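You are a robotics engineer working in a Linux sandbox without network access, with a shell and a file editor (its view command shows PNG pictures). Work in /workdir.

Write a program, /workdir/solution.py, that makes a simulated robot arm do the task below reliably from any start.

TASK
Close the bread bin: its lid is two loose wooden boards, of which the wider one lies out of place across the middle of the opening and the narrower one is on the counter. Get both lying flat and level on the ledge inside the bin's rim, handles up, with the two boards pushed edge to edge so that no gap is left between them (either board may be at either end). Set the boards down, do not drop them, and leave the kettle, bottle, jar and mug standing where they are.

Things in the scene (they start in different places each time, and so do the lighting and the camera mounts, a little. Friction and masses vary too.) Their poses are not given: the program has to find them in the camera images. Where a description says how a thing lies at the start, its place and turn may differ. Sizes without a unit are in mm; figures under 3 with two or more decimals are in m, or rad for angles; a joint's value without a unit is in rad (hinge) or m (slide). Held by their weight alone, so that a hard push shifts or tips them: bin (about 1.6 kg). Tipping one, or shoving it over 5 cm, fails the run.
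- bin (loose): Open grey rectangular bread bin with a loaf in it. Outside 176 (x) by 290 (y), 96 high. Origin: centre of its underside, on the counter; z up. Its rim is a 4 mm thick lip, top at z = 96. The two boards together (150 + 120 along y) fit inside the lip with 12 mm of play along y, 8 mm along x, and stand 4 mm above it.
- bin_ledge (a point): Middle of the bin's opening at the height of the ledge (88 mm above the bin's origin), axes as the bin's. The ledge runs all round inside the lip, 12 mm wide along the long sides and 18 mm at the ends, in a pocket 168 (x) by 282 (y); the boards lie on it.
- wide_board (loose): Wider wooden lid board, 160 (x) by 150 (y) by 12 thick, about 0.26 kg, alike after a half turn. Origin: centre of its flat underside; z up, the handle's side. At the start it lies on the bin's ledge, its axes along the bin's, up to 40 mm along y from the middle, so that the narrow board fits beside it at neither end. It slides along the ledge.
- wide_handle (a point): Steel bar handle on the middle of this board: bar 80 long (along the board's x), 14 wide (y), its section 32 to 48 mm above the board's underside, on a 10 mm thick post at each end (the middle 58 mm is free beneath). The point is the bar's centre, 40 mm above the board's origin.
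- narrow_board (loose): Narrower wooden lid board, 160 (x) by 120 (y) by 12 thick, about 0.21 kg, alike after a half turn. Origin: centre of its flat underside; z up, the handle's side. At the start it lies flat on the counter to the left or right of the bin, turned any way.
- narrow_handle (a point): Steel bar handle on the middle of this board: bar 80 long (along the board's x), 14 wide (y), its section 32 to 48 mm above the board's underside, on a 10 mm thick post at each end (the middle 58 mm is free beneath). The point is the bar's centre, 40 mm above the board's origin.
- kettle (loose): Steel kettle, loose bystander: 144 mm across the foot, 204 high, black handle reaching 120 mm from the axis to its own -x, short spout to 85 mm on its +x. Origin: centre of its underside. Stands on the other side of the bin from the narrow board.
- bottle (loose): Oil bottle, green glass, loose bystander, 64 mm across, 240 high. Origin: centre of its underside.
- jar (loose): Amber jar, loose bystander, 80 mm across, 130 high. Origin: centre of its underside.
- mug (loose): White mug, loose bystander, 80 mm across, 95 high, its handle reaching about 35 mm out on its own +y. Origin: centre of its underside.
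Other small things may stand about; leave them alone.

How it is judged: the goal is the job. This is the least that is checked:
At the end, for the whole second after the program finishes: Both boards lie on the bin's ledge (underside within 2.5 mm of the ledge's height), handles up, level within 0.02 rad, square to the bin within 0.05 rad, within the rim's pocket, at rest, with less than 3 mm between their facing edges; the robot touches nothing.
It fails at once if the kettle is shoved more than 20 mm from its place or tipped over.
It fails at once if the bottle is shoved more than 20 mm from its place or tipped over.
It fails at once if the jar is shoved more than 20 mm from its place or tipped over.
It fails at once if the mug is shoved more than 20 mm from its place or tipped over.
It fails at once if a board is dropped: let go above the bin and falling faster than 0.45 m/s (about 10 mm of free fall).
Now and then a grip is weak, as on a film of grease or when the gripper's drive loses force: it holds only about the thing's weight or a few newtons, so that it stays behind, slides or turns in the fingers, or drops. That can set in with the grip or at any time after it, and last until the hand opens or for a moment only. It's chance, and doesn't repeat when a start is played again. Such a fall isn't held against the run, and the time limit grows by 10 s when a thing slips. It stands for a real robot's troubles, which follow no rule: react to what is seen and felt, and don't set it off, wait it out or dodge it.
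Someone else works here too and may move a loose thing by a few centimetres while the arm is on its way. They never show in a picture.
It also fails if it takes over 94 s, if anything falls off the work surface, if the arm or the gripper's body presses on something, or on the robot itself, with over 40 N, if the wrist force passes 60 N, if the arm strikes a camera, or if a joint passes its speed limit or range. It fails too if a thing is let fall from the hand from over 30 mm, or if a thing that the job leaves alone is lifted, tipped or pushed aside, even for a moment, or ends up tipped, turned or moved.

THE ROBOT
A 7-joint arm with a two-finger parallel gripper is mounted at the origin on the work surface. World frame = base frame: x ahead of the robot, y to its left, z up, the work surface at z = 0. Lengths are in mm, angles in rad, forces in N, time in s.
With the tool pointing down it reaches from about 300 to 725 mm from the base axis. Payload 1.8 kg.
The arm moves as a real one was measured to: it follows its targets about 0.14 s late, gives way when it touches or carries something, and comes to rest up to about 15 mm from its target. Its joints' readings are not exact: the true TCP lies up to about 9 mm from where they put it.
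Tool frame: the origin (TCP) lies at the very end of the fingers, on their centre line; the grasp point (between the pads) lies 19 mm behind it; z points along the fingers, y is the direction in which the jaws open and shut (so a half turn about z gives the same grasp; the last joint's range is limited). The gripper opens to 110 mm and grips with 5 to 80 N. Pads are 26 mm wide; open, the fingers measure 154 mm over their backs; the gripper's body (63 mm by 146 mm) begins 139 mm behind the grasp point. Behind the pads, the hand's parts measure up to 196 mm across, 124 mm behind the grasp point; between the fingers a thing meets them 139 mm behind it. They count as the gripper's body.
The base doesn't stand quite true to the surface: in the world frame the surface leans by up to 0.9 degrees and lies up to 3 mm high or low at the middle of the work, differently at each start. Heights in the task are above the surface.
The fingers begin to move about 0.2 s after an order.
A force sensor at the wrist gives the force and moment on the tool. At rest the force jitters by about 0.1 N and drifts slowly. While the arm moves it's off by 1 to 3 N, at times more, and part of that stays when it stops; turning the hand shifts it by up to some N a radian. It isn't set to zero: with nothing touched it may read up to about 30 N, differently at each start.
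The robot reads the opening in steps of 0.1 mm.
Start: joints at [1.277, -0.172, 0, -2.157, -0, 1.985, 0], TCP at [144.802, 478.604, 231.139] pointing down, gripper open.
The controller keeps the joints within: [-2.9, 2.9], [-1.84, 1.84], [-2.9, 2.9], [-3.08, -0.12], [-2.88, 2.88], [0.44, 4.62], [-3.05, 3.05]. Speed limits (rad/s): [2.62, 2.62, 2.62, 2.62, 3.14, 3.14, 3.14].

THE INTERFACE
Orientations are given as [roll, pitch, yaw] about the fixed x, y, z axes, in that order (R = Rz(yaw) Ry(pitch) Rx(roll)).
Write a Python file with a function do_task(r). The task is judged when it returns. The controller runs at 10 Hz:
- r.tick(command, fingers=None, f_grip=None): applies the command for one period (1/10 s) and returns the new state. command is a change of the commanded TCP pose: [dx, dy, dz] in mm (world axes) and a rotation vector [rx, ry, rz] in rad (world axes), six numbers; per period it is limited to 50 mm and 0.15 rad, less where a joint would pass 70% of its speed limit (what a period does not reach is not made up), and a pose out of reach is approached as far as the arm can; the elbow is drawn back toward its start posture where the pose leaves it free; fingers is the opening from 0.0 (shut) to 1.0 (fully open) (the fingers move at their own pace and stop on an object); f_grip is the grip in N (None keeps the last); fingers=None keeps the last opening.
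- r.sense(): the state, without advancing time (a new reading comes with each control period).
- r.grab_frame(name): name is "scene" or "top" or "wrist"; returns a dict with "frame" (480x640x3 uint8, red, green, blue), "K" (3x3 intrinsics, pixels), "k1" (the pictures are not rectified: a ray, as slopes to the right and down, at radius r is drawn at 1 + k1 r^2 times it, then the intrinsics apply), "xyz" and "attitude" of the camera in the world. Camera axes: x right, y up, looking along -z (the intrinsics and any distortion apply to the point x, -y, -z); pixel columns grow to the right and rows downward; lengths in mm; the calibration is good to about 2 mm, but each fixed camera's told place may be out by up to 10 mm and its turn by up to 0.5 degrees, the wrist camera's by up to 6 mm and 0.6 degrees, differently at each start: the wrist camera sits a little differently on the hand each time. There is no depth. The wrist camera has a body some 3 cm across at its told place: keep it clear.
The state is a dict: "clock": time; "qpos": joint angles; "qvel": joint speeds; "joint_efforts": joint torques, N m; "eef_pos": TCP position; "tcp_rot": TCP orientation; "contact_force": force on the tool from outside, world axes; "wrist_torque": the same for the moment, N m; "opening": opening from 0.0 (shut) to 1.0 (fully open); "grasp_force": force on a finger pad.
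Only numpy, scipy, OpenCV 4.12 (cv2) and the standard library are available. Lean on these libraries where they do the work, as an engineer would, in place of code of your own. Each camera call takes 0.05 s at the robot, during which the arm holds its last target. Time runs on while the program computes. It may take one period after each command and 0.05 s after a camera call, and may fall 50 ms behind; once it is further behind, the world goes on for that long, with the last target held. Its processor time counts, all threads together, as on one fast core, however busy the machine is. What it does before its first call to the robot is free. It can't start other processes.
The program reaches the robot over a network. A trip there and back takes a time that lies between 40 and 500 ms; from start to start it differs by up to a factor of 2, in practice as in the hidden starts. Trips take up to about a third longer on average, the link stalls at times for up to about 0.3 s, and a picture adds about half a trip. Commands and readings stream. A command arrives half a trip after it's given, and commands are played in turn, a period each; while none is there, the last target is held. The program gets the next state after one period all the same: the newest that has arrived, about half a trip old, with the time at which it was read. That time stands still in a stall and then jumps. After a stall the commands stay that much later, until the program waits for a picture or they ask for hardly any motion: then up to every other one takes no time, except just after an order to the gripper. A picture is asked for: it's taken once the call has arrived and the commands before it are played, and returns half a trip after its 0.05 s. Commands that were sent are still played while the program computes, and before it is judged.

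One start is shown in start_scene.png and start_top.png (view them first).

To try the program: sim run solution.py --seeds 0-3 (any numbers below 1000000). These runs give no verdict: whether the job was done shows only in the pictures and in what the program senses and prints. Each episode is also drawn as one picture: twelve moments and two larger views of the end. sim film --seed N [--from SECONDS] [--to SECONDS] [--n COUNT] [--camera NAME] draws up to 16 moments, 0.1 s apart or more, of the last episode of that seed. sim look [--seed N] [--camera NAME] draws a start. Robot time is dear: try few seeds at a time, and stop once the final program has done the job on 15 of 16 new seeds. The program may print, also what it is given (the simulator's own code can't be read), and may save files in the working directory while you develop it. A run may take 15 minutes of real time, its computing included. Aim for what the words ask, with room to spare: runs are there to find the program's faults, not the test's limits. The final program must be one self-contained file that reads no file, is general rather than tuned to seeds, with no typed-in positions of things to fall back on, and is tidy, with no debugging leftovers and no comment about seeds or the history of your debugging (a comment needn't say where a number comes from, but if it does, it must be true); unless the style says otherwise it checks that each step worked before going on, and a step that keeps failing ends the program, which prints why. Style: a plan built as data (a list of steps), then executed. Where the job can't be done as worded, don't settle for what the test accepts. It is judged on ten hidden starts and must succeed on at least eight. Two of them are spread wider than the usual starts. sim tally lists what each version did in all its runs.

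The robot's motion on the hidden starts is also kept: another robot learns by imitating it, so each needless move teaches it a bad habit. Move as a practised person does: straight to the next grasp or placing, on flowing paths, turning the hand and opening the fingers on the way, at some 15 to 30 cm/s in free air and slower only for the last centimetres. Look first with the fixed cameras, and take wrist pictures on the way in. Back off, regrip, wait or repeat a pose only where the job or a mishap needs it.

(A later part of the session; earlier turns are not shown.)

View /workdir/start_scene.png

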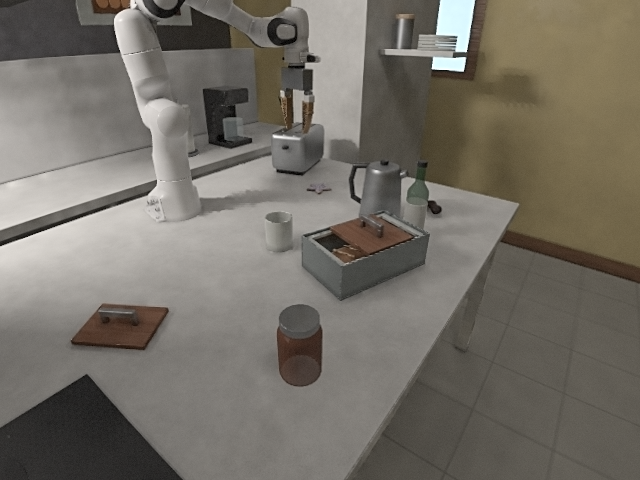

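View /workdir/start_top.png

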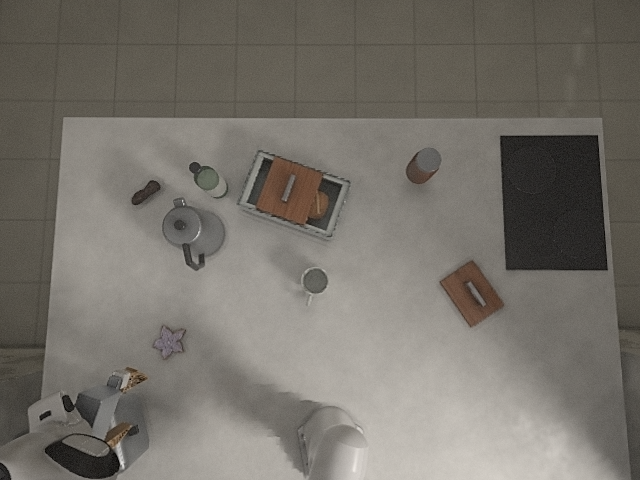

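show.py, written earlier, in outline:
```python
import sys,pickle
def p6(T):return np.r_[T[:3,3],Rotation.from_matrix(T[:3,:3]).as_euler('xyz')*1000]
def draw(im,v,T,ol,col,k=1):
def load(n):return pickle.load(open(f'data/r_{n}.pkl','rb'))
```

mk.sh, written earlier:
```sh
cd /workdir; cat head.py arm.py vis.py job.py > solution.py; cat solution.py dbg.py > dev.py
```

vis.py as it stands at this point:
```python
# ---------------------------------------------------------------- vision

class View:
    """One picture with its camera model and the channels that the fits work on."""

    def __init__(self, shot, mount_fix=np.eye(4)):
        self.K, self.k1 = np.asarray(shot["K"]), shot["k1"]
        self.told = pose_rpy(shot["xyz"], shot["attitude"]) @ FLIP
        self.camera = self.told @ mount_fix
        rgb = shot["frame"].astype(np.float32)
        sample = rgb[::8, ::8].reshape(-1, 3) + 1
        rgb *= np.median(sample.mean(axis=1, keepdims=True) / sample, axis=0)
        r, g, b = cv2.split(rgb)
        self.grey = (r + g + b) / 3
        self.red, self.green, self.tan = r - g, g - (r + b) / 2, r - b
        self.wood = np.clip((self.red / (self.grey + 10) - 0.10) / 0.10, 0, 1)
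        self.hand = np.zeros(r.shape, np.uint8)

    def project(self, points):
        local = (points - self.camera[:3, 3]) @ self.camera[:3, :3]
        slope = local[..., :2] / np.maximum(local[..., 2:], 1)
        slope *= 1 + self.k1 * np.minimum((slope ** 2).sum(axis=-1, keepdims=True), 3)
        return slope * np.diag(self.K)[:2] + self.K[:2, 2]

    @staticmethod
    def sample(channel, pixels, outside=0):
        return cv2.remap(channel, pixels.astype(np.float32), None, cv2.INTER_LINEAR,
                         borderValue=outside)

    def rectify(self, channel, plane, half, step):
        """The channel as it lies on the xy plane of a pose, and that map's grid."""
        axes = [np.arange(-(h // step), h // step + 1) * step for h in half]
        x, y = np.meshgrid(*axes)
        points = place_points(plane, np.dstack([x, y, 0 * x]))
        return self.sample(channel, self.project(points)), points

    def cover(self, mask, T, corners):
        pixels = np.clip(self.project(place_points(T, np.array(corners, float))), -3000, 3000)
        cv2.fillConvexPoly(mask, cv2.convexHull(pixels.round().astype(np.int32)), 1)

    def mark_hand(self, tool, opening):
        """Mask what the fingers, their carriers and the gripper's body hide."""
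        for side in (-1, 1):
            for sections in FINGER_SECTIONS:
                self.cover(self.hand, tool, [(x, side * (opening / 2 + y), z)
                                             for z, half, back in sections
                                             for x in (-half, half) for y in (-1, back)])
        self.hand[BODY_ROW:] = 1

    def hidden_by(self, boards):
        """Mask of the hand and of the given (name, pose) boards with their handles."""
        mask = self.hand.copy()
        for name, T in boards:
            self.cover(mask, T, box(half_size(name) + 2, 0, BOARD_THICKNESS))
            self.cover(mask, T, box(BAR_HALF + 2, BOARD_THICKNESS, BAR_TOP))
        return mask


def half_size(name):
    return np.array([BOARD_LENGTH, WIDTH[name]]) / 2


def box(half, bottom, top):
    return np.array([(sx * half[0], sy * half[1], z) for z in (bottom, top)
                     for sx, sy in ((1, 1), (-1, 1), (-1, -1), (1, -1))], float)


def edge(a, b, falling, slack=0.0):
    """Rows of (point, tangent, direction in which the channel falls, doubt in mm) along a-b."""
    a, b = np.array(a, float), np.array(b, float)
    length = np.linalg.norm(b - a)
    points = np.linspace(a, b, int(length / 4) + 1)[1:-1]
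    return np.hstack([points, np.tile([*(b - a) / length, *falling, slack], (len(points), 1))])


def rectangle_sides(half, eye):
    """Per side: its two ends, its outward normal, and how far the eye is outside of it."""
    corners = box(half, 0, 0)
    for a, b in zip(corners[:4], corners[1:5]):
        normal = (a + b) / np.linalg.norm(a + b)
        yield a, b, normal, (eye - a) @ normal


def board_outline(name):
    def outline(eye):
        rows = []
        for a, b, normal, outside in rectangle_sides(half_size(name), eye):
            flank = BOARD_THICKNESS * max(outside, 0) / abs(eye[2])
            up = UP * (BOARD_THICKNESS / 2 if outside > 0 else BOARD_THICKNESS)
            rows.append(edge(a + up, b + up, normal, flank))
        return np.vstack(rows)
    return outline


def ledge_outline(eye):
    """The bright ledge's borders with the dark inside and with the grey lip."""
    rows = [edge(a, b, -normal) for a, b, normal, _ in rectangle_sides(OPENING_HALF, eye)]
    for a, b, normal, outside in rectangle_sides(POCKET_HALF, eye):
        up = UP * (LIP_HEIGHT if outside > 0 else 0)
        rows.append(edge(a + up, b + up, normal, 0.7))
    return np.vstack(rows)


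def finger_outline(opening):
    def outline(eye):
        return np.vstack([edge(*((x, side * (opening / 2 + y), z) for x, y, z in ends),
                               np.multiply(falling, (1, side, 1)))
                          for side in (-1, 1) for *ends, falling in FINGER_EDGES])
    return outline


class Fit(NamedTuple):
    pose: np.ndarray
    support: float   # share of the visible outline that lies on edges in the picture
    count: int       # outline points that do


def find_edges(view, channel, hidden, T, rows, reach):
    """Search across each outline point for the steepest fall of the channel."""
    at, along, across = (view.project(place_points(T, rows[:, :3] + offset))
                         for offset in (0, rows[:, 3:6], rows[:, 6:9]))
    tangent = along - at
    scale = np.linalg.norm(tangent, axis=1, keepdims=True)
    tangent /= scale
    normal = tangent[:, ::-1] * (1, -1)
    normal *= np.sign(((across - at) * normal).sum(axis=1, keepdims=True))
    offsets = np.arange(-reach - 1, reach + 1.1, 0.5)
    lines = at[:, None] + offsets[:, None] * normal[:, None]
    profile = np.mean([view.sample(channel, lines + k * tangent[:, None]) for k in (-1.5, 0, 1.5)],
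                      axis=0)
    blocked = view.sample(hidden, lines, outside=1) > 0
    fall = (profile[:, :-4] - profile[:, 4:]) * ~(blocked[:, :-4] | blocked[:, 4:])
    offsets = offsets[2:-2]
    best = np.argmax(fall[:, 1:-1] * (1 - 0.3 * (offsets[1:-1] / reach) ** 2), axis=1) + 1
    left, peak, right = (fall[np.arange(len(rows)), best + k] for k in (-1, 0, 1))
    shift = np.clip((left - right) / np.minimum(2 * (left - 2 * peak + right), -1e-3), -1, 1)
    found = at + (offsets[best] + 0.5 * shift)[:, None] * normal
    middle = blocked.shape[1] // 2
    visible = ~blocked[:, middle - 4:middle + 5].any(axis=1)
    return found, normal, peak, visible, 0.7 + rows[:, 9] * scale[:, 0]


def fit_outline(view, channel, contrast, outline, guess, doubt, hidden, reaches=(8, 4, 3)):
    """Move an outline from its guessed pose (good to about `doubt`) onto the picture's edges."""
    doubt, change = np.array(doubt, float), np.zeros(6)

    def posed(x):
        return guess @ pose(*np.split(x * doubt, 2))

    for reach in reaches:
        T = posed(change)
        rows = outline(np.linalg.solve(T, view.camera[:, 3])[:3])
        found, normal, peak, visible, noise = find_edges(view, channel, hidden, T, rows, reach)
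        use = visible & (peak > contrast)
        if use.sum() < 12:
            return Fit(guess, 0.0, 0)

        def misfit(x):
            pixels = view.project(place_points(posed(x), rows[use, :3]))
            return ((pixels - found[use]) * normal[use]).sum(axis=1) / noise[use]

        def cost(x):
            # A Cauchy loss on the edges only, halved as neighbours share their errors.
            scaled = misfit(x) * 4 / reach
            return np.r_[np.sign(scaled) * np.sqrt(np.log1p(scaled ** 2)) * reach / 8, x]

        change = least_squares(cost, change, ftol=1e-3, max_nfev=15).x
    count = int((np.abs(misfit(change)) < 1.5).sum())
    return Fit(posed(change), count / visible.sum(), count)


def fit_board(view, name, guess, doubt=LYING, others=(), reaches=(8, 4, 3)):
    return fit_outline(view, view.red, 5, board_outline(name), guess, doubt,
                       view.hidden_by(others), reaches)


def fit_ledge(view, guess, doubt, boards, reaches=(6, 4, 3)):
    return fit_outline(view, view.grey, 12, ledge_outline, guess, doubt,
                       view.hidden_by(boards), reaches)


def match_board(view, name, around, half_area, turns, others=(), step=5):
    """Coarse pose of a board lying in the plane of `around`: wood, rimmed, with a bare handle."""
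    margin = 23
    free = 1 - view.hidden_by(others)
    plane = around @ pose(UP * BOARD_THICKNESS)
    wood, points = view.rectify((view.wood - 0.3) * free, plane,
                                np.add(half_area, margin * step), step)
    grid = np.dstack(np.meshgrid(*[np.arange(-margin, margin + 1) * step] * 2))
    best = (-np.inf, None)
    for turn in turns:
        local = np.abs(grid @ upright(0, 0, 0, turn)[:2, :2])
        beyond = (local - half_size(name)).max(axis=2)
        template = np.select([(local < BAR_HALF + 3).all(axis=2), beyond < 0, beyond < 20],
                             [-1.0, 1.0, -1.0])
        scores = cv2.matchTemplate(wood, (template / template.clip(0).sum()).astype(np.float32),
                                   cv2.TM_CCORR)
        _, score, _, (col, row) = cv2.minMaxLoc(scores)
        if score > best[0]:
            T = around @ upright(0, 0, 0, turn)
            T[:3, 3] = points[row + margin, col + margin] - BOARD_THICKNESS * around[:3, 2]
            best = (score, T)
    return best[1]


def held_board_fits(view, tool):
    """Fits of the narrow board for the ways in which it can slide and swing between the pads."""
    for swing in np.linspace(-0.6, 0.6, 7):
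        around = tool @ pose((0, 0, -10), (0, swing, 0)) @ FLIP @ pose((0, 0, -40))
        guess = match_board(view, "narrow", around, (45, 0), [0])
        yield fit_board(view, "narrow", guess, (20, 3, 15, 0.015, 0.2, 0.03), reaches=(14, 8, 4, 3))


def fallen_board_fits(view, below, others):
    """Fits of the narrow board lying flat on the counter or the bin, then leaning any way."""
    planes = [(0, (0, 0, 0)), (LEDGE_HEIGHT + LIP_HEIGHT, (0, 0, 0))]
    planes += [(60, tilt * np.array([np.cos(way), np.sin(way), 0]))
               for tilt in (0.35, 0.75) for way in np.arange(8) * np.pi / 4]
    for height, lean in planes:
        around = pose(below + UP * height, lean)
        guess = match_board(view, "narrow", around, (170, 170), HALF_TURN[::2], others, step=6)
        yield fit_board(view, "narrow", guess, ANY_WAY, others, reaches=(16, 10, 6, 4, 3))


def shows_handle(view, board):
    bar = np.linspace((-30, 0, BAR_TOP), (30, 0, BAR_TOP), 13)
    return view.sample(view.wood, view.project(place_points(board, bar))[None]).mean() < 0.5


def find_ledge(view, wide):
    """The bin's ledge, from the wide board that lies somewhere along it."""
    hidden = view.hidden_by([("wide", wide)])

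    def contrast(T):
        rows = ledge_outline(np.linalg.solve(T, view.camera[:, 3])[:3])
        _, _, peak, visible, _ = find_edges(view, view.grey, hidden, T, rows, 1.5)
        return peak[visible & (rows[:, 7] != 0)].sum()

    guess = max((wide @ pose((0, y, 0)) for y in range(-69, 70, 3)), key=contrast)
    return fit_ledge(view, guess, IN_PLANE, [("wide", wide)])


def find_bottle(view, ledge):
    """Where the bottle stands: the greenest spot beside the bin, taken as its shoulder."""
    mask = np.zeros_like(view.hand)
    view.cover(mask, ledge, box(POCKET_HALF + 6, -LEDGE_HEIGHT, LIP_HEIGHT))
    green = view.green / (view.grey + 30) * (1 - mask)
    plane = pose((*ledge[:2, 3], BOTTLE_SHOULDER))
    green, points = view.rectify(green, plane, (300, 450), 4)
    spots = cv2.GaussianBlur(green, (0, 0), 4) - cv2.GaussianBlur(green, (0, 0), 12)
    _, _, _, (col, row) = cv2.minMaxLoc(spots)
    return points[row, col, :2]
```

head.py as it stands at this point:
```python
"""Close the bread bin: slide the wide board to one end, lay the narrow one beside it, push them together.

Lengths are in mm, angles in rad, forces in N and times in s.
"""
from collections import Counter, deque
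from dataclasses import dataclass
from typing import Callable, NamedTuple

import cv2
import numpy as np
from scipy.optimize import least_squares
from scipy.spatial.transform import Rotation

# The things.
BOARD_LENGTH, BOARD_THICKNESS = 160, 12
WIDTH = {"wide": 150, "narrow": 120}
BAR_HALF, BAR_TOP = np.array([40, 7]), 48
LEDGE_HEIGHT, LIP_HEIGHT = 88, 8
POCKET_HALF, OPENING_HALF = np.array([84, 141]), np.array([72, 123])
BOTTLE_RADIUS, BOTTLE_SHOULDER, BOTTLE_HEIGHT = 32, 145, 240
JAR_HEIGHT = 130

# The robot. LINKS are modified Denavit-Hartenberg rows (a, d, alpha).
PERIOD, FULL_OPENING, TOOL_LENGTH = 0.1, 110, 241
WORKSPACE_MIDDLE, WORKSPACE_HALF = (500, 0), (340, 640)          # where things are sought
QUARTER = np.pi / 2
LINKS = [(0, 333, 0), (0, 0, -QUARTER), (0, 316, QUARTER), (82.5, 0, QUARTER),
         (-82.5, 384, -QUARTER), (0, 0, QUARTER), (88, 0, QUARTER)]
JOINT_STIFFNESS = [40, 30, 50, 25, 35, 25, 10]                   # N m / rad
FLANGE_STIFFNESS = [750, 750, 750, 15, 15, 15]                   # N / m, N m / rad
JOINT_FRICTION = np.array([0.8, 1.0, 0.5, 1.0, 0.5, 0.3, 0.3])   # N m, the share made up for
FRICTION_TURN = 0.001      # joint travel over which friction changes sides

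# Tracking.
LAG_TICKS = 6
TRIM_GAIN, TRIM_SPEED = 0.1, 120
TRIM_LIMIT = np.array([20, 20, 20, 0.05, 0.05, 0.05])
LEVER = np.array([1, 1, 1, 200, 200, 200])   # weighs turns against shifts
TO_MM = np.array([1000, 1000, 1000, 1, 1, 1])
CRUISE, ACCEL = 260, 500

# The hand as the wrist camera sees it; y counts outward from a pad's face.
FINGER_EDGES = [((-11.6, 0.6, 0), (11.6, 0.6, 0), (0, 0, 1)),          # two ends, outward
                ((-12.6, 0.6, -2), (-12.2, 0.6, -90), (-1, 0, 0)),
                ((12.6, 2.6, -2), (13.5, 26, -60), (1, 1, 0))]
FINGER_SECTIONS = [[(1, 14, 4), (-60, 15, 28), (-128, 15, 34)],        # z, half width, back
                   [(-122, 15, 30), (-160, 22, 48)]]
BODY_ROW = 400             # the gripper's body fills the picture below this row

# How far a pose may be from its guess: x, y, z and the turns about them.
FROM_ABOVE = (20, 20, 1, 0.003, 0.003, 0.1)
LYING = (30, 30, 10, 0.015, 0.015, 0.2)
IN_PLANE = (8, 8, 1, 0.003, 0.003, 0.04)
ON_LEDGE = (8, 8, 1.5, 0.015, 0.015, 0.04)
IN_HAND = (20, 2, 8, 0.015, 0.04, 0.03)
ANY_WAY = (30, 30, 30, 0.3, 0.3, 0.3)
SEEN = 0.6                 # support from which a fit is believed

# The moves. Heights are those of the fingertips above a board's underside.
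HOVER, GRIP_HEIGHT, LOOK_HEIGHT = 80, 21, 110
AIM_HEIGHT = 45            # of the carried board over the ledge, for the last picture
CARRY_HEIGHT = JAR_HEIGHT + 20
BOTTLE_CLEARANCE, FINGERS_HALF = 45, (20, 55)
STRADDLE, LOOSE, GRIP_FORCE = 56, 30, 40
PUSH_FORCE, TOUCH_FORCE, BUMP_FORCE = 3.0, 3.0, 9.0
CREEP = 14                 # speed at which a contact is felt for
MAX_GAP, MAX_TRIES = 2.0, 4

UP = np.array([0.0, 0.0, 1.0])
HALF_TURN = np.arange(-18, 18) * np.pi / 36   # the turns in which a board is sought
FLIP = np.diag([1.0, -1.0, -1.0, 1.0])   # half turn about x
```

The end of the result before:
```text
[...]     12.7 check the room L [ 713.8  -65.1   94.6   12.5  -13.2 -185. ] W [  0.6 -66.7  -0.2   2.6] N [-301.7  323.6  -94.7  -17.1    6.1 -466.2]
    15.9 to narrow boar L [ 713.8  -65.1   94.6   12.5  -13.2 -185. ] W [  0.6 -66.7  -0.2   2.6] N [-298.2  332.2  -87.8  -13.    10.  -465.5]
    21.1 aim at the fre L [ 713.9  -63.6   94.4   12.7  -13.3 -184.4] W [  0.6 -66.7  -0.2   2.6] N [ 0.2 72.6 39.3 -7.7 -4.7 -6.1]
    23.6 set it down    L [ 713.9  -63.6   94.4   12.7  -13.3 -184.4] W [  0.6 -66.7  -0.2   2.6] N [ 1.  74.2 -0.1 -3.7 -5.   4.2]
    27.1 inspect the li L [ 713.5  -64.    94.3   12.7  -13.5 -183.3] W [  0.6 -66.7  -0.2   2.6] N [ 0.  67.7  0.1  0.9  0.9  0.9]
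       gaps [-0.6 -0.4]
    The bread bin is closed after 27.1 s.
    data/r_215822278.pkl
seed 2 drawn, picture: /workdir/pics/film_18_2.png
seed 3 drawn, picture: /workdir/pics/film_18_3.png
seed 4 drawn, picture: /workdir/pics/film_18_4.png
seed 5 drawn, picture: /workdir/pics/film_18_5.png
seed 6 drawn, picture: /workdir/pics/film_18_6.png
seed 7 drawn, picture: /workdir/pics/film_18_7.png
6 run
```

```bash
cd /workdir; python3 show.py pics 215822278 215788175; python3 show.py log 215822278 5 12.8
```

View /workdir/m.png

```text
5.4 slide it [714.6 -31.9 168.2] e [ 1.8  4.8 -6.6 -1.1  1.9 15.9] trim [0.5 1.1 2.4] F [-0.2 -1.  -0.2] 56.0 0
5.5 slide it [714.9 -32.2 163.2] e [ 1.5  4.7 -1.6 -1.2  2.2 15.8] trim [0.3 0.7 2.6] F [ 0.2 -0.6 -0.1] 56.0 0
5.6 slide it [715.5 -32.7 153.2] e [ 0.9  4.9  8.3 -1.5  2.8 15.8] trim [0.  0.2 2.6] F [-0.3 -0.7 -0.3] 56.0 0
5.7 slide it [716.2 -33.3 140.2] e [ 0.7  5.9 21.   0.3  2.2 14.7] trim [-0.2 -0.1  2.6] F [-0.3 -0.8  0.2] 56.0 0
5.8 slide it [716.8 -35.1 127.4] e [ 1.2  8.6 30.5  5.9 -0.5 15. ] trim [-0.4 -0.5  2.6] F [-0.4 -0.6  0.8] 56.0 0
5.9 slide it [715.8 -43.3 117.9] e [ 1.  17.1 31.9 11.5 -1.8 14. ] trim [-0.7 -0.8  2.6] F [-0.4 -0.5  1.2] 56.0 0
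6.0 slide it [713.6 -55.8 115.7] e [ 0.5 28.9 24.  15.4 -0.5 11.6] trim [-0.9 -1.2  2.6] F [-0.6 -0.9 -0.1] 56.0 0
6.1 slide it [711.2 -68.6 115.6] e [ 0.6 38.1 12.5 15.5  0.4  7.4] trim [-1.1 -1.6  2.7] F [-0.2  0.5 -0.9] 56.0 0
6.2 slide it [708.7 -81.3 115.5] e [ 0.4 42.5  2.6 12.9  2.  -1.4] trim [-1.3 -1.8  2.7] F [ 0.2  0.8 -0.8] 56.0 0
6.3 slide it [706.3 -94.1 115.5] e [ 0.3 43.2 -3.  11.5  3.9 -8.5] trim [-1.3 -2.   2.8] F [-0.9  1.   0.7] 56.0 0
6.3 slide it [ 703.8 -106.9  115.4] e [  1.4  44.9  -4.4  10.9   4.1 -11.4] trim [-1.3 -2.   3. ] F [0.  0.3 0.8] 56.0 0
6.5 slide it [ 701.4 -119.6  115.3] e [  2.9  39.7  -4.4  10.1   3.3 -14.5] trim [-1.4 -2.   3.2] F [-0.4  0.7  0.3] 56.0 0
6.6 slide it [ 698.9 -132.4  115.2] e [  3.2  40.5  -4.3   8.9   3.6 -15.5] trim [-1.6 -2.   3.5] F [-0.4  0.4 -0.1] 56.0 0
6.7 slide it [ 697.4 -140.3  115.2] e [  3.1  34.6  -4.1   8.3   3.4 -16.2] trim [-1.8 -1.9  3.7] F [ 0.7 -0.4  0.7] 56.0 0
6.7 slide it [ 697.  -142.6  115.2] e [  2.9  26.   -3.9   8.1   2.8 -16.4] trim [-2.  -1.9  4. ] F [-1.1 -1.7 -0.3] 56.0 0
6.9 slide it [ 696.7 -144.   115.2] e [  2.6  13.4  -3.5   8.1   1.7 -16.6] trim [-2.2 -1.9  4.3] F [ 0.8 -1.  -0.1] 56.0 0
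7.0 slide it [ 696.5 -145.3  115.2] e [  2.2   5.7  -3.1   7.1   1.  -16.7] trim [-2.4 -1.8  4.6] F [-1.  -1.7  0.1] 56.0 0
7.0 slide it [ 696.2 -146.7  115.2] e [  2.1   3.9  -2.9   5.8   0.6 -16.3] trim [-2.6 -1.8  4.9] F [-0.4 -0.6 -0.1] 56.0 0
7.2 slide it [ 695.9 -148.1  115.2] e [ 2.2  4.  -2.6  1.4 -1.  -9.9] trim [-2.8 -1.8  5.2] F [ 0.4  0.2 -0.9] 56.0 0
7.3 slide it [ 695.7 -149.5  115.2] e [ 2.3  5.2 -2.3 -4.3 -1.9 -2.8] trim [-3.1 -1.7  5.4] F [ 0.9  0.9 -0.5] 56.0 1
7.4 slide it [ 695.4 -150.8  115.1] e [ 2.4  6.5 -2.2 -6.2 -2.4  0.5] trim [-3.3 -1.7  5.6] F [ 0.8  1.3 -1.3] 56.0 1
7.5 slide it [ 695.1 -152.2  115.1] e [ 2.3  7.9 -2.2 -6.1 -2.6  2.2] trim [-3.5 -1.6  5.9] F [ 0.7  1.3 -1.1] 56.0 1
7.6 slide it [ 694.9 -153.6  115.1] e [ 2.   9.2 -2.3 -4.  -2.2  3.2] trim [-3.7 -1.6  6.1] F [ 0.8  2.  -1.4] 56.0 1
7.7 slide it [ 694.6 -155.   115.1] e [ 1.8 10.7 -2.3 -1.5 -2.   3. ] trim [-3.7 -1.6  6.1] F [ 1.   2.4 -1.5] 56.0 1
7.8 slide it [ 695.8 -148.7  115.2] e [ 1.7  4.3 -2.4  2.6 -1.9  1.6] trim [-3.7 -1.6  6.1] F [ 0.7  2.3 -1.4] 56.0 1
7.9 slide it [ 697.5 -140.   115.2] e [ 1.7 -4.6 -2.3  7.2 -2.   0.1] trim [-3.7 -1.6  6.1] F [ 1.   2.6 -1.1] 56.0 1
8.5 reach fo [ 698.1 -136.7  115.2] e [ 0.8 -0.   0.6 -6.1 -2.9  5.8] trim [-3.8 -1.6  6.1] F [ 0.  -0.5 -0.1] 56.0 0
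8.6 reach fo [ 698.1 -136.7  120.2] e [ 0.5 -0.1 -4.6 -6.2 -2.5  5.8] trim [-3.9 -1.5  6.1] F [ 0.2 -0.5  0.3] 56.0 0
8.7 reach fo [ 698.1 -136.6  130.2] e [  0.3  -0.3 -14.6  -6.5  -2.3   5.9] trim [-4.  -1.5  6.1] F [ 0.2 -0.8 -0.5] 56.0 0
8.8 reach fo [ 698.2 -136.1  145.2] e [ -1.2  -1.1 -28.6  -7.2   1.5   6.1] trim [-4.  -1.5  6.1] F [-0.1 -1.4 -0.5] 56.0 0
8.9 reach fo [ 698.5 -134.7  161.9] e [ -2.8  -2.8 -41.5  -8.8   5.8   6. ] trim [-3.9 -1.5  6.1] F [ 0.8 -1.  -1.2] 56.0 0
9.0 reach fo [ 699.2 -131.2  172.9] e [ -3.6  -6.7 -42.6 -12.2   9.4   5.7] trim [-3.8 -1.5  6.1] F [ 0.3  0.4 -1.4] 56.0 0
9.1 reach fo [ 700.6 -124.8  173.4] e [ -3.9 -12.9 -29.6 -15.2  11.1   5.5] trim [-3.6 -1.5  6.1] F [ 0.  -0.6 -1.3] 56.0 0
9.7 slide it [ 700.8 -123.6  173.4] e [-1.1  2.8  5.6 -2.1 -5.4  3. ] trim [-3.5 -1.8  5.5] F [-0.2 -0.5 -0.2] 56.0 0
9.8 slide it [ 700.8 -124.2  168.4] e [-1.1  3.2 10.6 -2.2 -5.5  2.7] trim [-3.5 -2.1  5. ] F [-0.2 -0.7 -0.2] 56.0 0
9.9 slide it [ 700.7 -125.3  158.5] e [-1.1  4.1 20.4 -2.4 -5.4  2.5] trim [-3.4 -2.3  4.4] F [ 0.2 -0.7  0.3] 56.0 0
10.0 slide it [ 700.5 -126.7  145.6] e [-2.1  5.2 30.4 -1.  -2.9  1.6] trim [-3.3 -2.5  3.9] F [0.1 0.2 0.8] 56.0 0
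10.1 slide it [ 700.4 -128.2  132.7] e [-2.1  5.4 35.3  0.7 -2.6 -0.7] trim [-3.2 -2.7  3.7] F [ 0.1 -0.2  0.6] 56.0 0
10.2 slide it [ 699.7 -132.3  120.5] e [-1.9  8.  38.8  1.2 -2.3 -2.4] trim [-3.1 -2.8  3.8] F [-0.9 -0.5  0.2] 56.0 0
10.3 slide it [ 698.4 -139.4  115. ] e [-1.7 12.6 27.7  1.2 -0.5 -3.8] trim [-3.  -2.8  3.8] F [-0.4  0.7 -0.1] 56.0 0
10.4 slide it [ 697.7 -143.1  114.5] e [-1.7 12.9 13.8  0.5  1.5 -4.5] trim [-2.9 -2.9  3.8] F [-0.6 -2.2  0.6] 56.0 0
10.5 slide it [ 697.4 -144.5  114.5] e [-2.1  9.9  4.  -0.4  4.  -4.9] trim [-2.7 -2.9  3.8] F [ 0.3 -1.2 -1.2] 56.0 0
10.6 slide it [ 697.2 -145.9  114.5] e [-2.4  5.7 -2.1 -0.9  6.6 -5.7] trim [-2.5 -2.9  3.7] F [-0.2 -1.  -0.1] 56.0 0
10.7 slide it [ 696.9 -147.3  114.5] e [-2.7  2.5 -3.6  0.6  7.9 -6.5] trim [-2.3 -3.   4. ] F [-0.5  1.5 -0.3] 56.0 1
10.8 slide it [ 696.6 -148.6  114.4] e [-2.6  3.9 -3.6  2.4  7.8 -6.3] trim [-2.1 -3.   4.3] F [-0.2 -0.  -0.4] 56.0 0
10.9 slide it [ 696.4 -150.   114.4] e [-2.6  5.3 -3.6  3.2  7.8 -5.6] trim [-1.8 -3.1  4.7] F [-0.4  0.4 -0.7] 56.0 0
11.0 slide it [ 696.1 -151.4  114.4] e [-2.6  6.7 -3.5  4.4  7.7 -4.7] trim [-1.6 -3.1  5. ] F [-0.1  1.  -1.2] 56.0 1
11.1 slide it [ 695.8 -152.8  114.4] e [-2.5  8.  -3.5  5.8  7.6 -4. ] trim [-1.3 -3.2  5.4] F [-0.2  1.5 -1.7] 56.0 1
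11.2 slide it [ 695.6 -154.1  114.4] e [-2.5  9.4 -3.5  7.3  7.6 -3.1] trim [-1.1 -3.2  5.8] F [-0.5  1.7 -1.4] 56.0 1
11.3 slide it [ 695.3 -155.5  114.4] e [-2.4 10.7 -3.5  8.7  7.4 -2.1] trim [-0.8 -3.3  6.1] F [-0.8  2.1 -1.5] 56.0 1
11.4 slide it [ 695.1 -156.9  114.4] e [-2.4 12.  -3.4  9.5  7.3 -1.4] trim [-0.6 -3.3  6.4] F [-0.8  2.4 -1.5] 56.0 1
11.4 slide it [ 694.8 -158.3  114.3] e [-2.4 13.4 -3.4  9.5  7.3 -1.4] trim [-0.4 -3.4  6.8] F [-0.8  2.4 -1.5] 56.0 1
11.4 slide it [ 694.5 -159.6  114.3] e [-2.4 14.8 -3.4  9.5  7.3 -1.4] trim [-0.2 -3.4  7.1] F [-0.8  2.4 -1.5] 56.0 1
11.7 slide it [ 694.3 -161.   114.3] e [-1.8 14.6 -2.8 11.1  5.9  0.6] trim [ 0.1 -3.5  7.5] F [-0.8  2.5 -1.2] 56.0 2
11.8 slide it [ 694.  -162.4  114.3] e [-1.6 15.2 -2.6 11.1  5.3  0.5] trim [ 0.1 -3.5  7.5] F [-0.5  2.3 -1.5] 56.0 2
11.9 slide it [ 695.2 -156.1  114.4] e [-1.5  8.3 -2.5 10.8  5.1  0.8] trim [ 0.1 -3.5  7.5] F [-1.1  3.1 -1.6] 56.0 2
11.9 slide it [ 697.4 -144.9  114.5] e [-1.4 -3.5 -2.4 10.   4.9  1.2] trim [ 0.1 -3.5  7.5] F [-0.   2.9 -1.3] 56.0 2
12.1 slide it [ 698.6 -138.3  114.5] e [ -1.  -12.6  -1.8   5.5   4.    2.3] trim [ 0.1 -3.5  7.5] F [-0.4  2.8 -1.2] 56.0 2
```

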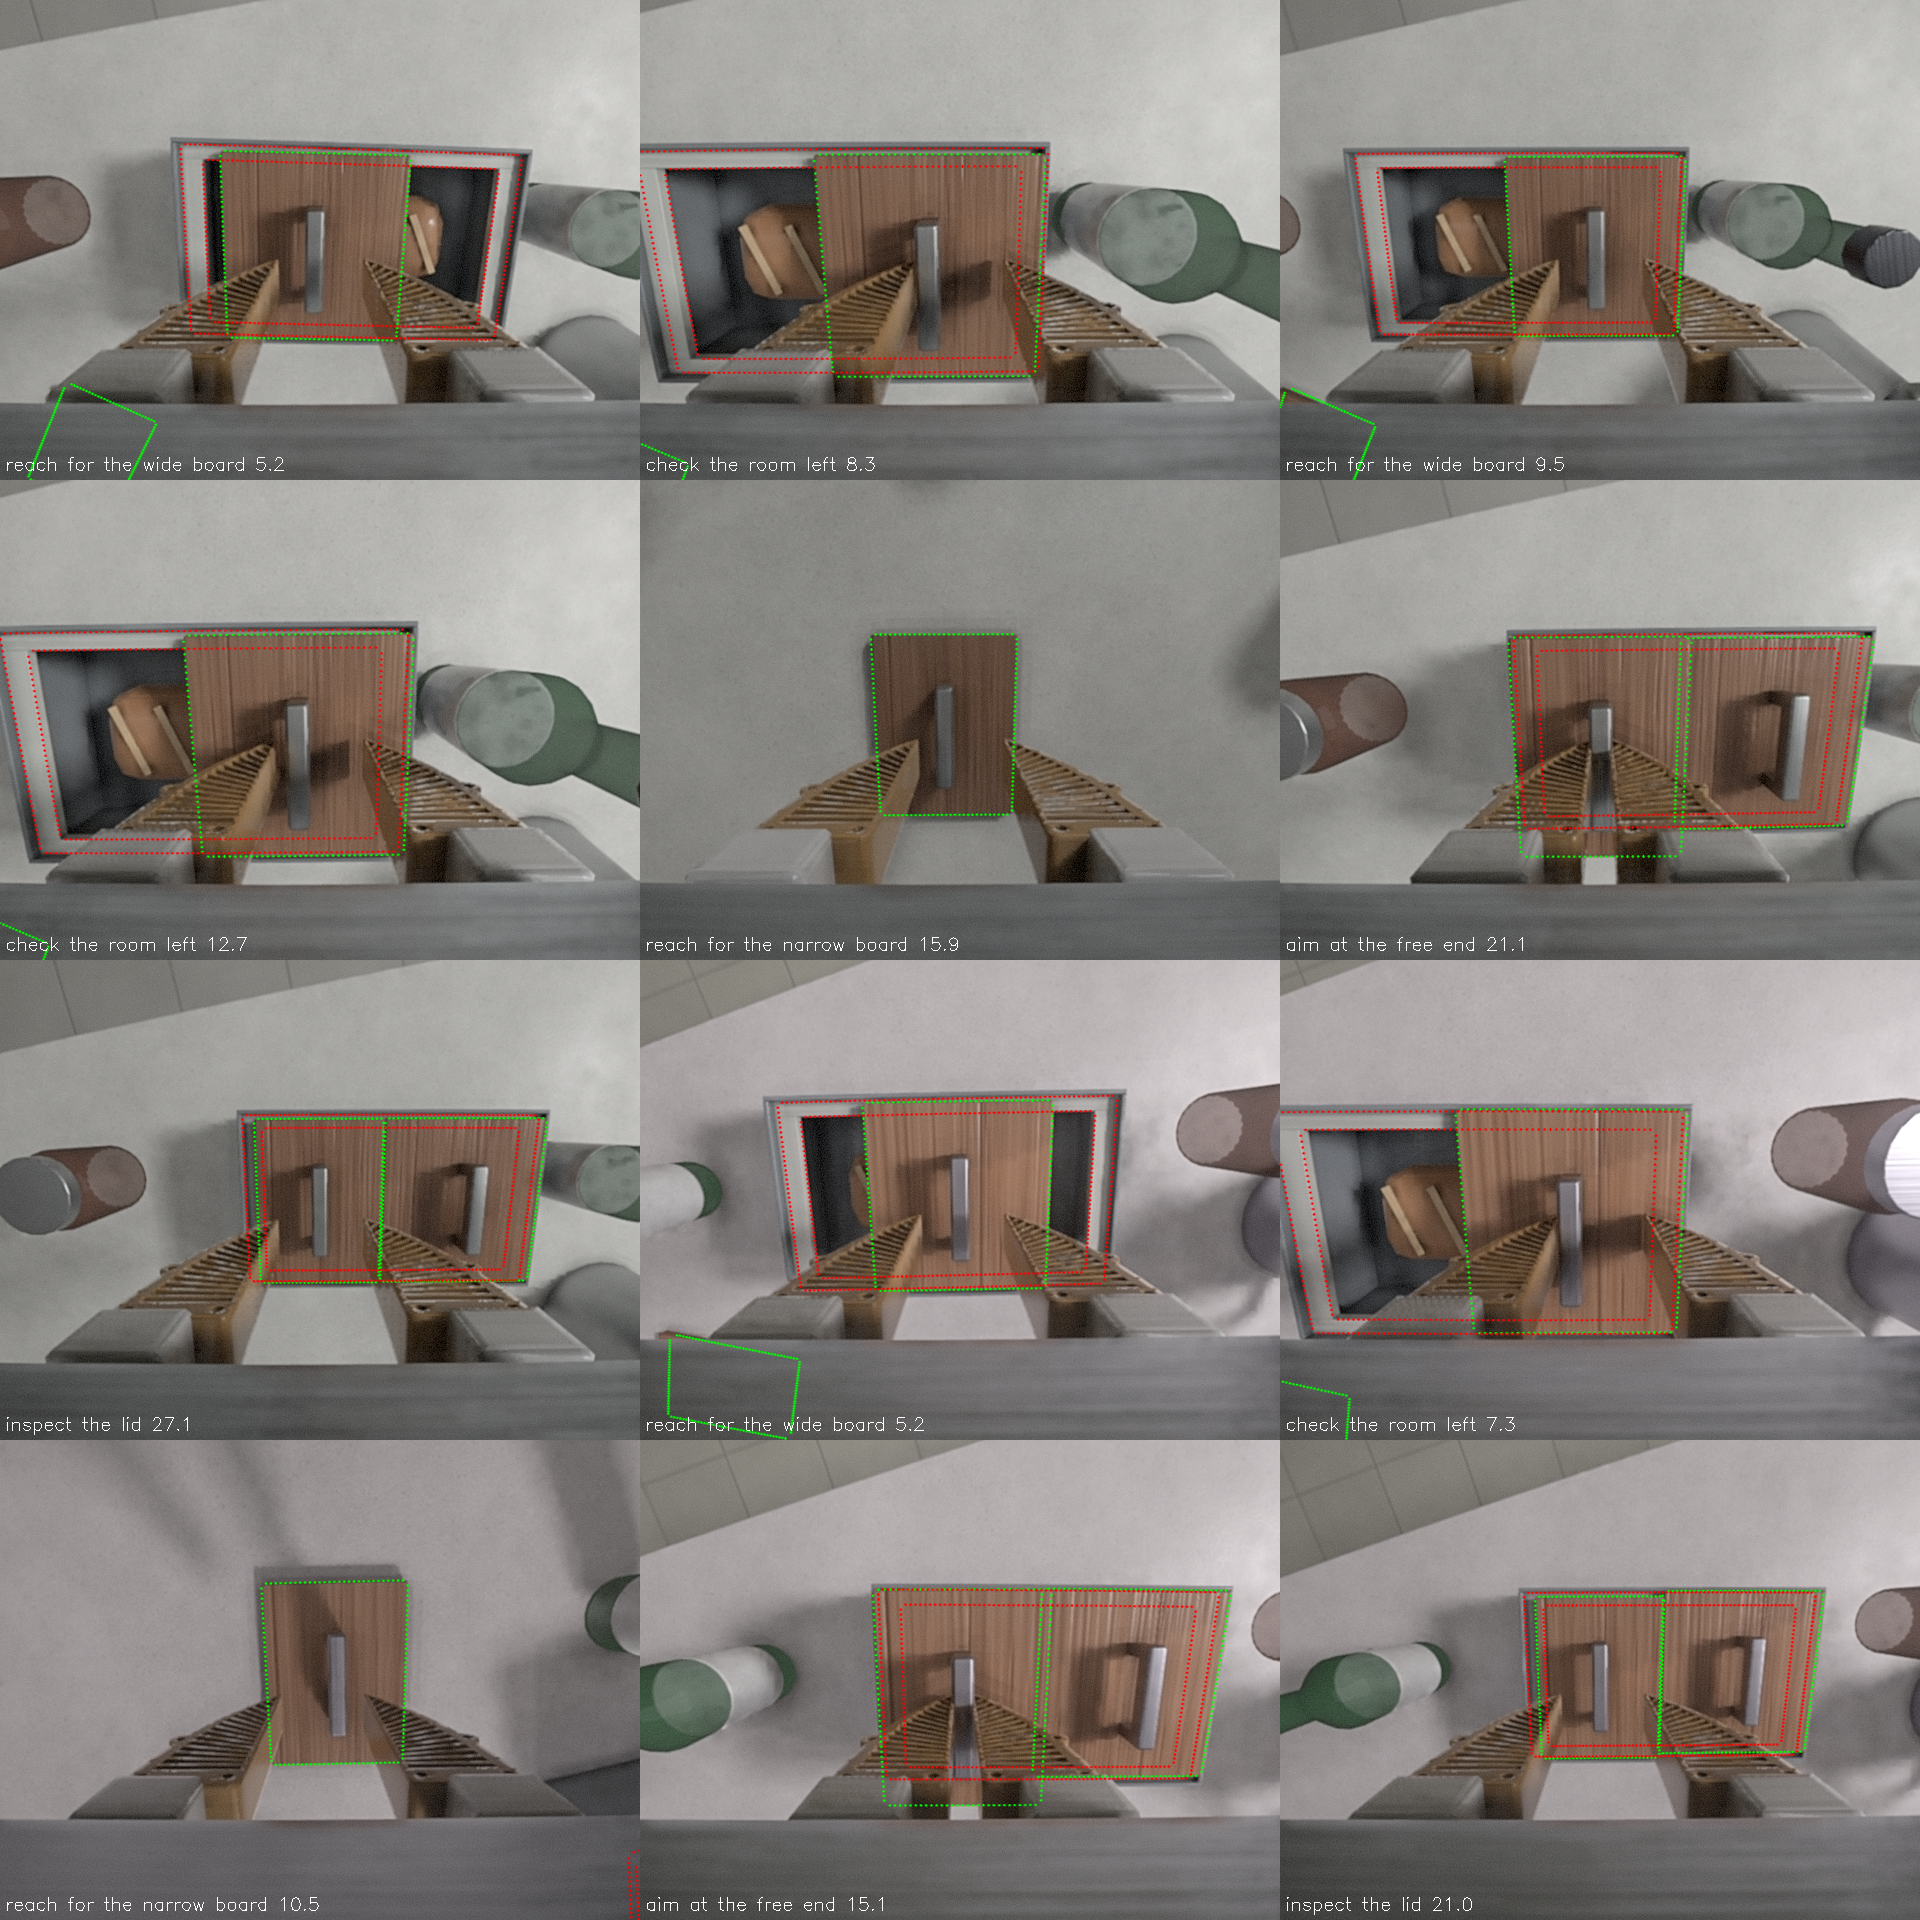

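```bash
cd /workdir; cat > ed.py <<'E'
def sub(f,a,b):
    s=open(f).read();assert s.count(a)==1,(f,a,s.count(a));open(f,'w').write(s.replace(a,b))
def between(f,a,b,new):
    s=open(f).read();i=s.index(a);j=s.index(b,i);open(f,'w').write(s[:i]+new+s[j:])
E
python3 - <<'E'
from ed import *
sub('vis.py','''    rows = [edge(a, b, -normal) for a, b, normal, _ in rectangle_sides(OPENING_HALF, eye)]
''','''    rows = []
    for a, b, normal, outside in rectangle_sides(OPENING_HALF, eye):
        flank = LEDGE_THICKNESS * max(-outside, 0) / abs(eye[2])
        down = UP * (LEDGE_THICKNESS / 2 if outside < 0 else 0)
        rows.append(edge(a - down, b - down, -normal, flank))
''')
sub('vis.py','''def board_outline(name):
''','''def board_outline(name):
    """Where a side face shows, either of its edges may be found, so the doubt is greater."""
''')
sub('vis.py','hidden, T, rows, 1.5)','hidden, T, rows, 3)')
sub('vis.py','reaches=(6, 4, 3)','reaches=(8, 5, 5)')
sub('head.py','LEDGE_HEIGHT, LIP_HEIGHT = 88, 8','LEDGE_HEIGHT, LEDGE_THICKNESS, LIP_HEIGHT = 88, 6, 8')
E
sh mk.sh; cat > t3.py <<'E'
from show import *
import glob
for f in sorted(glob.glob('data/r_*')):
    L,F=pickle.load(open(f,'rb'));print(f)
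    for q in F:
        a=q['after']
        if q['cam']=='top':
            v=View(q['shot']);W=a['boards']['wide']
        elif 'wide' in q['step'] or 'room' in q['step']:
            v=View(q['shot'],a['fix']);v.mark_hand(v.told@np.linalg.inv(a['mount']),q['state']['opening']*110);W=a['boards']['wide']
        else:continue
        B=find_ledge(v,W);print('  ',q['step'][:8],p6(B.pose),'%.2f %d'%B[1:],p6(np.linalg.solve(B.pose,W))[[0,1,2,5]])
    for nm,key in(('wide','room'),('narrow','inspect')):
        q=[q for q in F if key in q['step']][0];a=q['after'];B=a['boards'][nm];d=-a['end']*B[:3,1]
        S=[s for st,_,_,s,_ in L if st.startswith('slide' if nm=='wide' else 'push') and s['clock']<q['state']['clock']]
        print('   pad past bar face',nm,np.array([(s['eef_pos']-B[:3,3])@d-(s['opening']*55-7) for s in S[-12:]]))
E
OPENBLAS_NUM_THREADS=1 python3 t3.py
```

```text
data/r_215554099.pkl
   survey t [609.5 -64.   87.    1.2   0.3 315.6] 0.99 249 [-1.  -5.6  1.1  5.7]
   reach fo [621.6 -75.8  93.7  -1.4   2.2 317.3] 0.87 164 [ 0.  -6.2 -1.  -1.1]
   check th [621.2 -77.   92.3   0.8   2.9 315.6] 0.77 102 [  2.4 -67.5   0.3  -3.4]
   pad past bar face wide [-2.2 -1.9 -2.  -1.7 -1.4 -1.3 -1.2 -1.2 -1.1 -1.1 -0.1  0.5]
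   pad past bar face narrow [-4.4 -0.1  0.3  0.3  0.4  0.4  0.4  0.5  0.5  0.5  0.6  0.9]
data/r_215555371.pkl
   survey t [ 604.1    4.    87.7   -0.1    0.  -339.4] 0.86 223 [ 3.8 33.5  0.5 -5.5]
   reach fo [ 602.5    7.1   95.5    5.     2.1 -338.7] 0.81 139 [ 2.7 32.1  1.1 11.6]
   check th [ 606.9   16.3   94.9   13.8    0.6 -349.3] 0.74 110 [ 2.1 59.4  0.6  3.3]
   pad past bar face wide [-35.1 -26.5  -9.3  -3.7  -3.4  -3.3  -3.2  -3.1  -3.   -2.8  -1.6  -0.3]
   pad past bar face narrow [-8.2 -3.2 -0.1 -0.4 -0.2 -0.2 -0.1 -0.1 -0.   0.   0.1  0.1]
data/r_215785460.pkl
   survey t [ 555.6   65.4   87.1   -0.4    0.4 -158.2] 1.00 251 [-2.5 -9.9  1.  -9.6]
   reach fo [ 560.8   68.2   94.4    7.4   -2.5 -149.5] 0.79 158 [ -1.   -9.5  -0.4 -12.7]
   check th [ 560.6   68.8   92.9   16.4   -5.6 -154.9] 0.98 122 [ 1.5 67.2 -0.   2.9]
   pad past bar face wide [-51.3 -37.1 -24.7 -12.9  -6.3  -2.   -1.3  -1.3  -1.2  -1.1  -1.   -0.2]
   pad past bar face narrow [-14.2 -10.8  -4.9  -1.4  -1.3  -1.3  -1.2  -1.2  -1.1  -1.   -0.8   0. ]
data/r_215785501.pkl
   survey t [658.  -90.2  87.5   0.4   0.3  57.2] 0.92 229 [-2.3 -6.2  0.5 -6.8]
   reach fo [661.5 -81.9  91.9   5.5 -17.5  58.7] 0.96 215 [-1.3 -5.3 -0.3 -5. ]
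   check th [661.1 -81.7  91.5   8.5 -22.6  56.9] 1.00 130 [ 0.5 66.7 -0.   0.2]
   pad past bar face wide [-39.  -25.5 -13.5  -2.7   0.4   0.4   0.4   0.4   0.5   0.5   0.8   1.1]
   pad past bar face narrow [-12.7  -7.6  -4.5  -2.4  -0.7   0.1   0.1   0.2   0.2   0.2   0.2   0.3]
data/r_215788175.pkl
   survey t [ 704.7  -73.4   87.3   -0.1    0.4 -298. ] 0.80 202 [  2.5  -6.6   0.9 -11.1]
   reach fo [ 717.6  -71.    95.2    3.8    1.3 -291.2] 0.91 166 [ 0.7 -9.1 -0.  -6.6]
   check th [ 717.5  -71.8   95.7    3.     0.4 -292.9] 0.77 95 [  4.6 -66.    0.1   0. ]
   pad past bar face wide [-81.9 -80.8 -78.3 -74.2 -59.3 -46.3 -32.3 -19.1  -6.8  -0.2  -0.1   0.1]
   pad past bar face narrow [-0.7  0.2  0.1  0.3  0.4  0.5  0.5  0.6  0.6  0.7  0.7  0.4]
data/r_215790591.pkl
   survey t [ 710.4  -26.7   87.6   -0.     0.1 -289.7] 0.84 211 [  1.9  19.4   0.6 -14.3]
   reach fo [ 704.5  -24.6   92.     1.6   -7.1 -282.7] 0.95 164 [  0.8  18.3   0.1 -10.7]
   check th [ 705.3  -23.2   92.2    7.3  -12.1 -287.5] 0.95 165 [-1.2 66.   0.2  1.1]
   pad past bar face wide [-6.4 -2.6 -2.  -2.  -1.9 -1.9 -1.8 -1.8 -1.6 -1.5 -1.5  0.1]
   pad past bar face narrow [ 0.3 -0.3 -0.3  0.   0.1  0.1  0.2  0.3  0.3  0.4  0.5  0.3]
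data/r_215813866.pkl
   survey t [592.7 -58.1  87.6   0.2   0.1 -81.2] 0.94 242 [ 3.5 11.3  0.6 -6.6]
   reach fo [599.5 -52.1  96.    2.6   9.6 -81.6] 0.65 116 [ 3.5 10.5  1.4 -4.3]
   check th [600.5 -46.6  95.6   4.    7.8 -86.5] 0.79 100 [ 1.3 61.4  0.2  2.5]
   pad past bar face wide [-59.  -51.6 -34.5 -28.8 -12.3  -1.3   0.3   0.2   0.2   0.2   0.2   0.2]
   pad past bar face narrow [-11.8  -4.4  -0.9  -1.   -1.   -0.9  -0.9  -0.8  -0.7  -0.6  -0.5  -0.3]
data/r_215822278.pkl
   survey t [ 709.2  -61.7   87.5    0.1   -0.  -185.9] 0.88 221 [-0.2 30.3  0.6  4.5]
   reach fo [ 714.5  -54.9   91.3    6.   -11.3 -189.4] 0.80 165 [-0.5 27.7  3.2  6.4]
   check th [ 714.6  -56.5   94.2    9.2  -12.7 -188.8] 0.99 131 [  0.1 -67.8  -0.1  -1. ]
   reach fo [ 714.3  -57.6   94.3   10.2  -13.1 -188.3] 1.00 151 [ -0.  -66.8  -0.3  -1.9]
   check th [ 714.1  -64.8   94.3   12.2  -13.7 -182.7] 1.00 140 [  0.3 -67.1   0.    0.3]
   pad past bar face wide [-27.2 -13.1  -4.1  -0.9   0.4   0.6   0.7   0.8   0.8   0.8   0.8   0.8]
   pad past bar face narrow [-12.4  -5.7  -1.2  -0.5  -0.4  -0.4  -0.3  -0.2  -0.2  -0.1  -0.    0.1]
```

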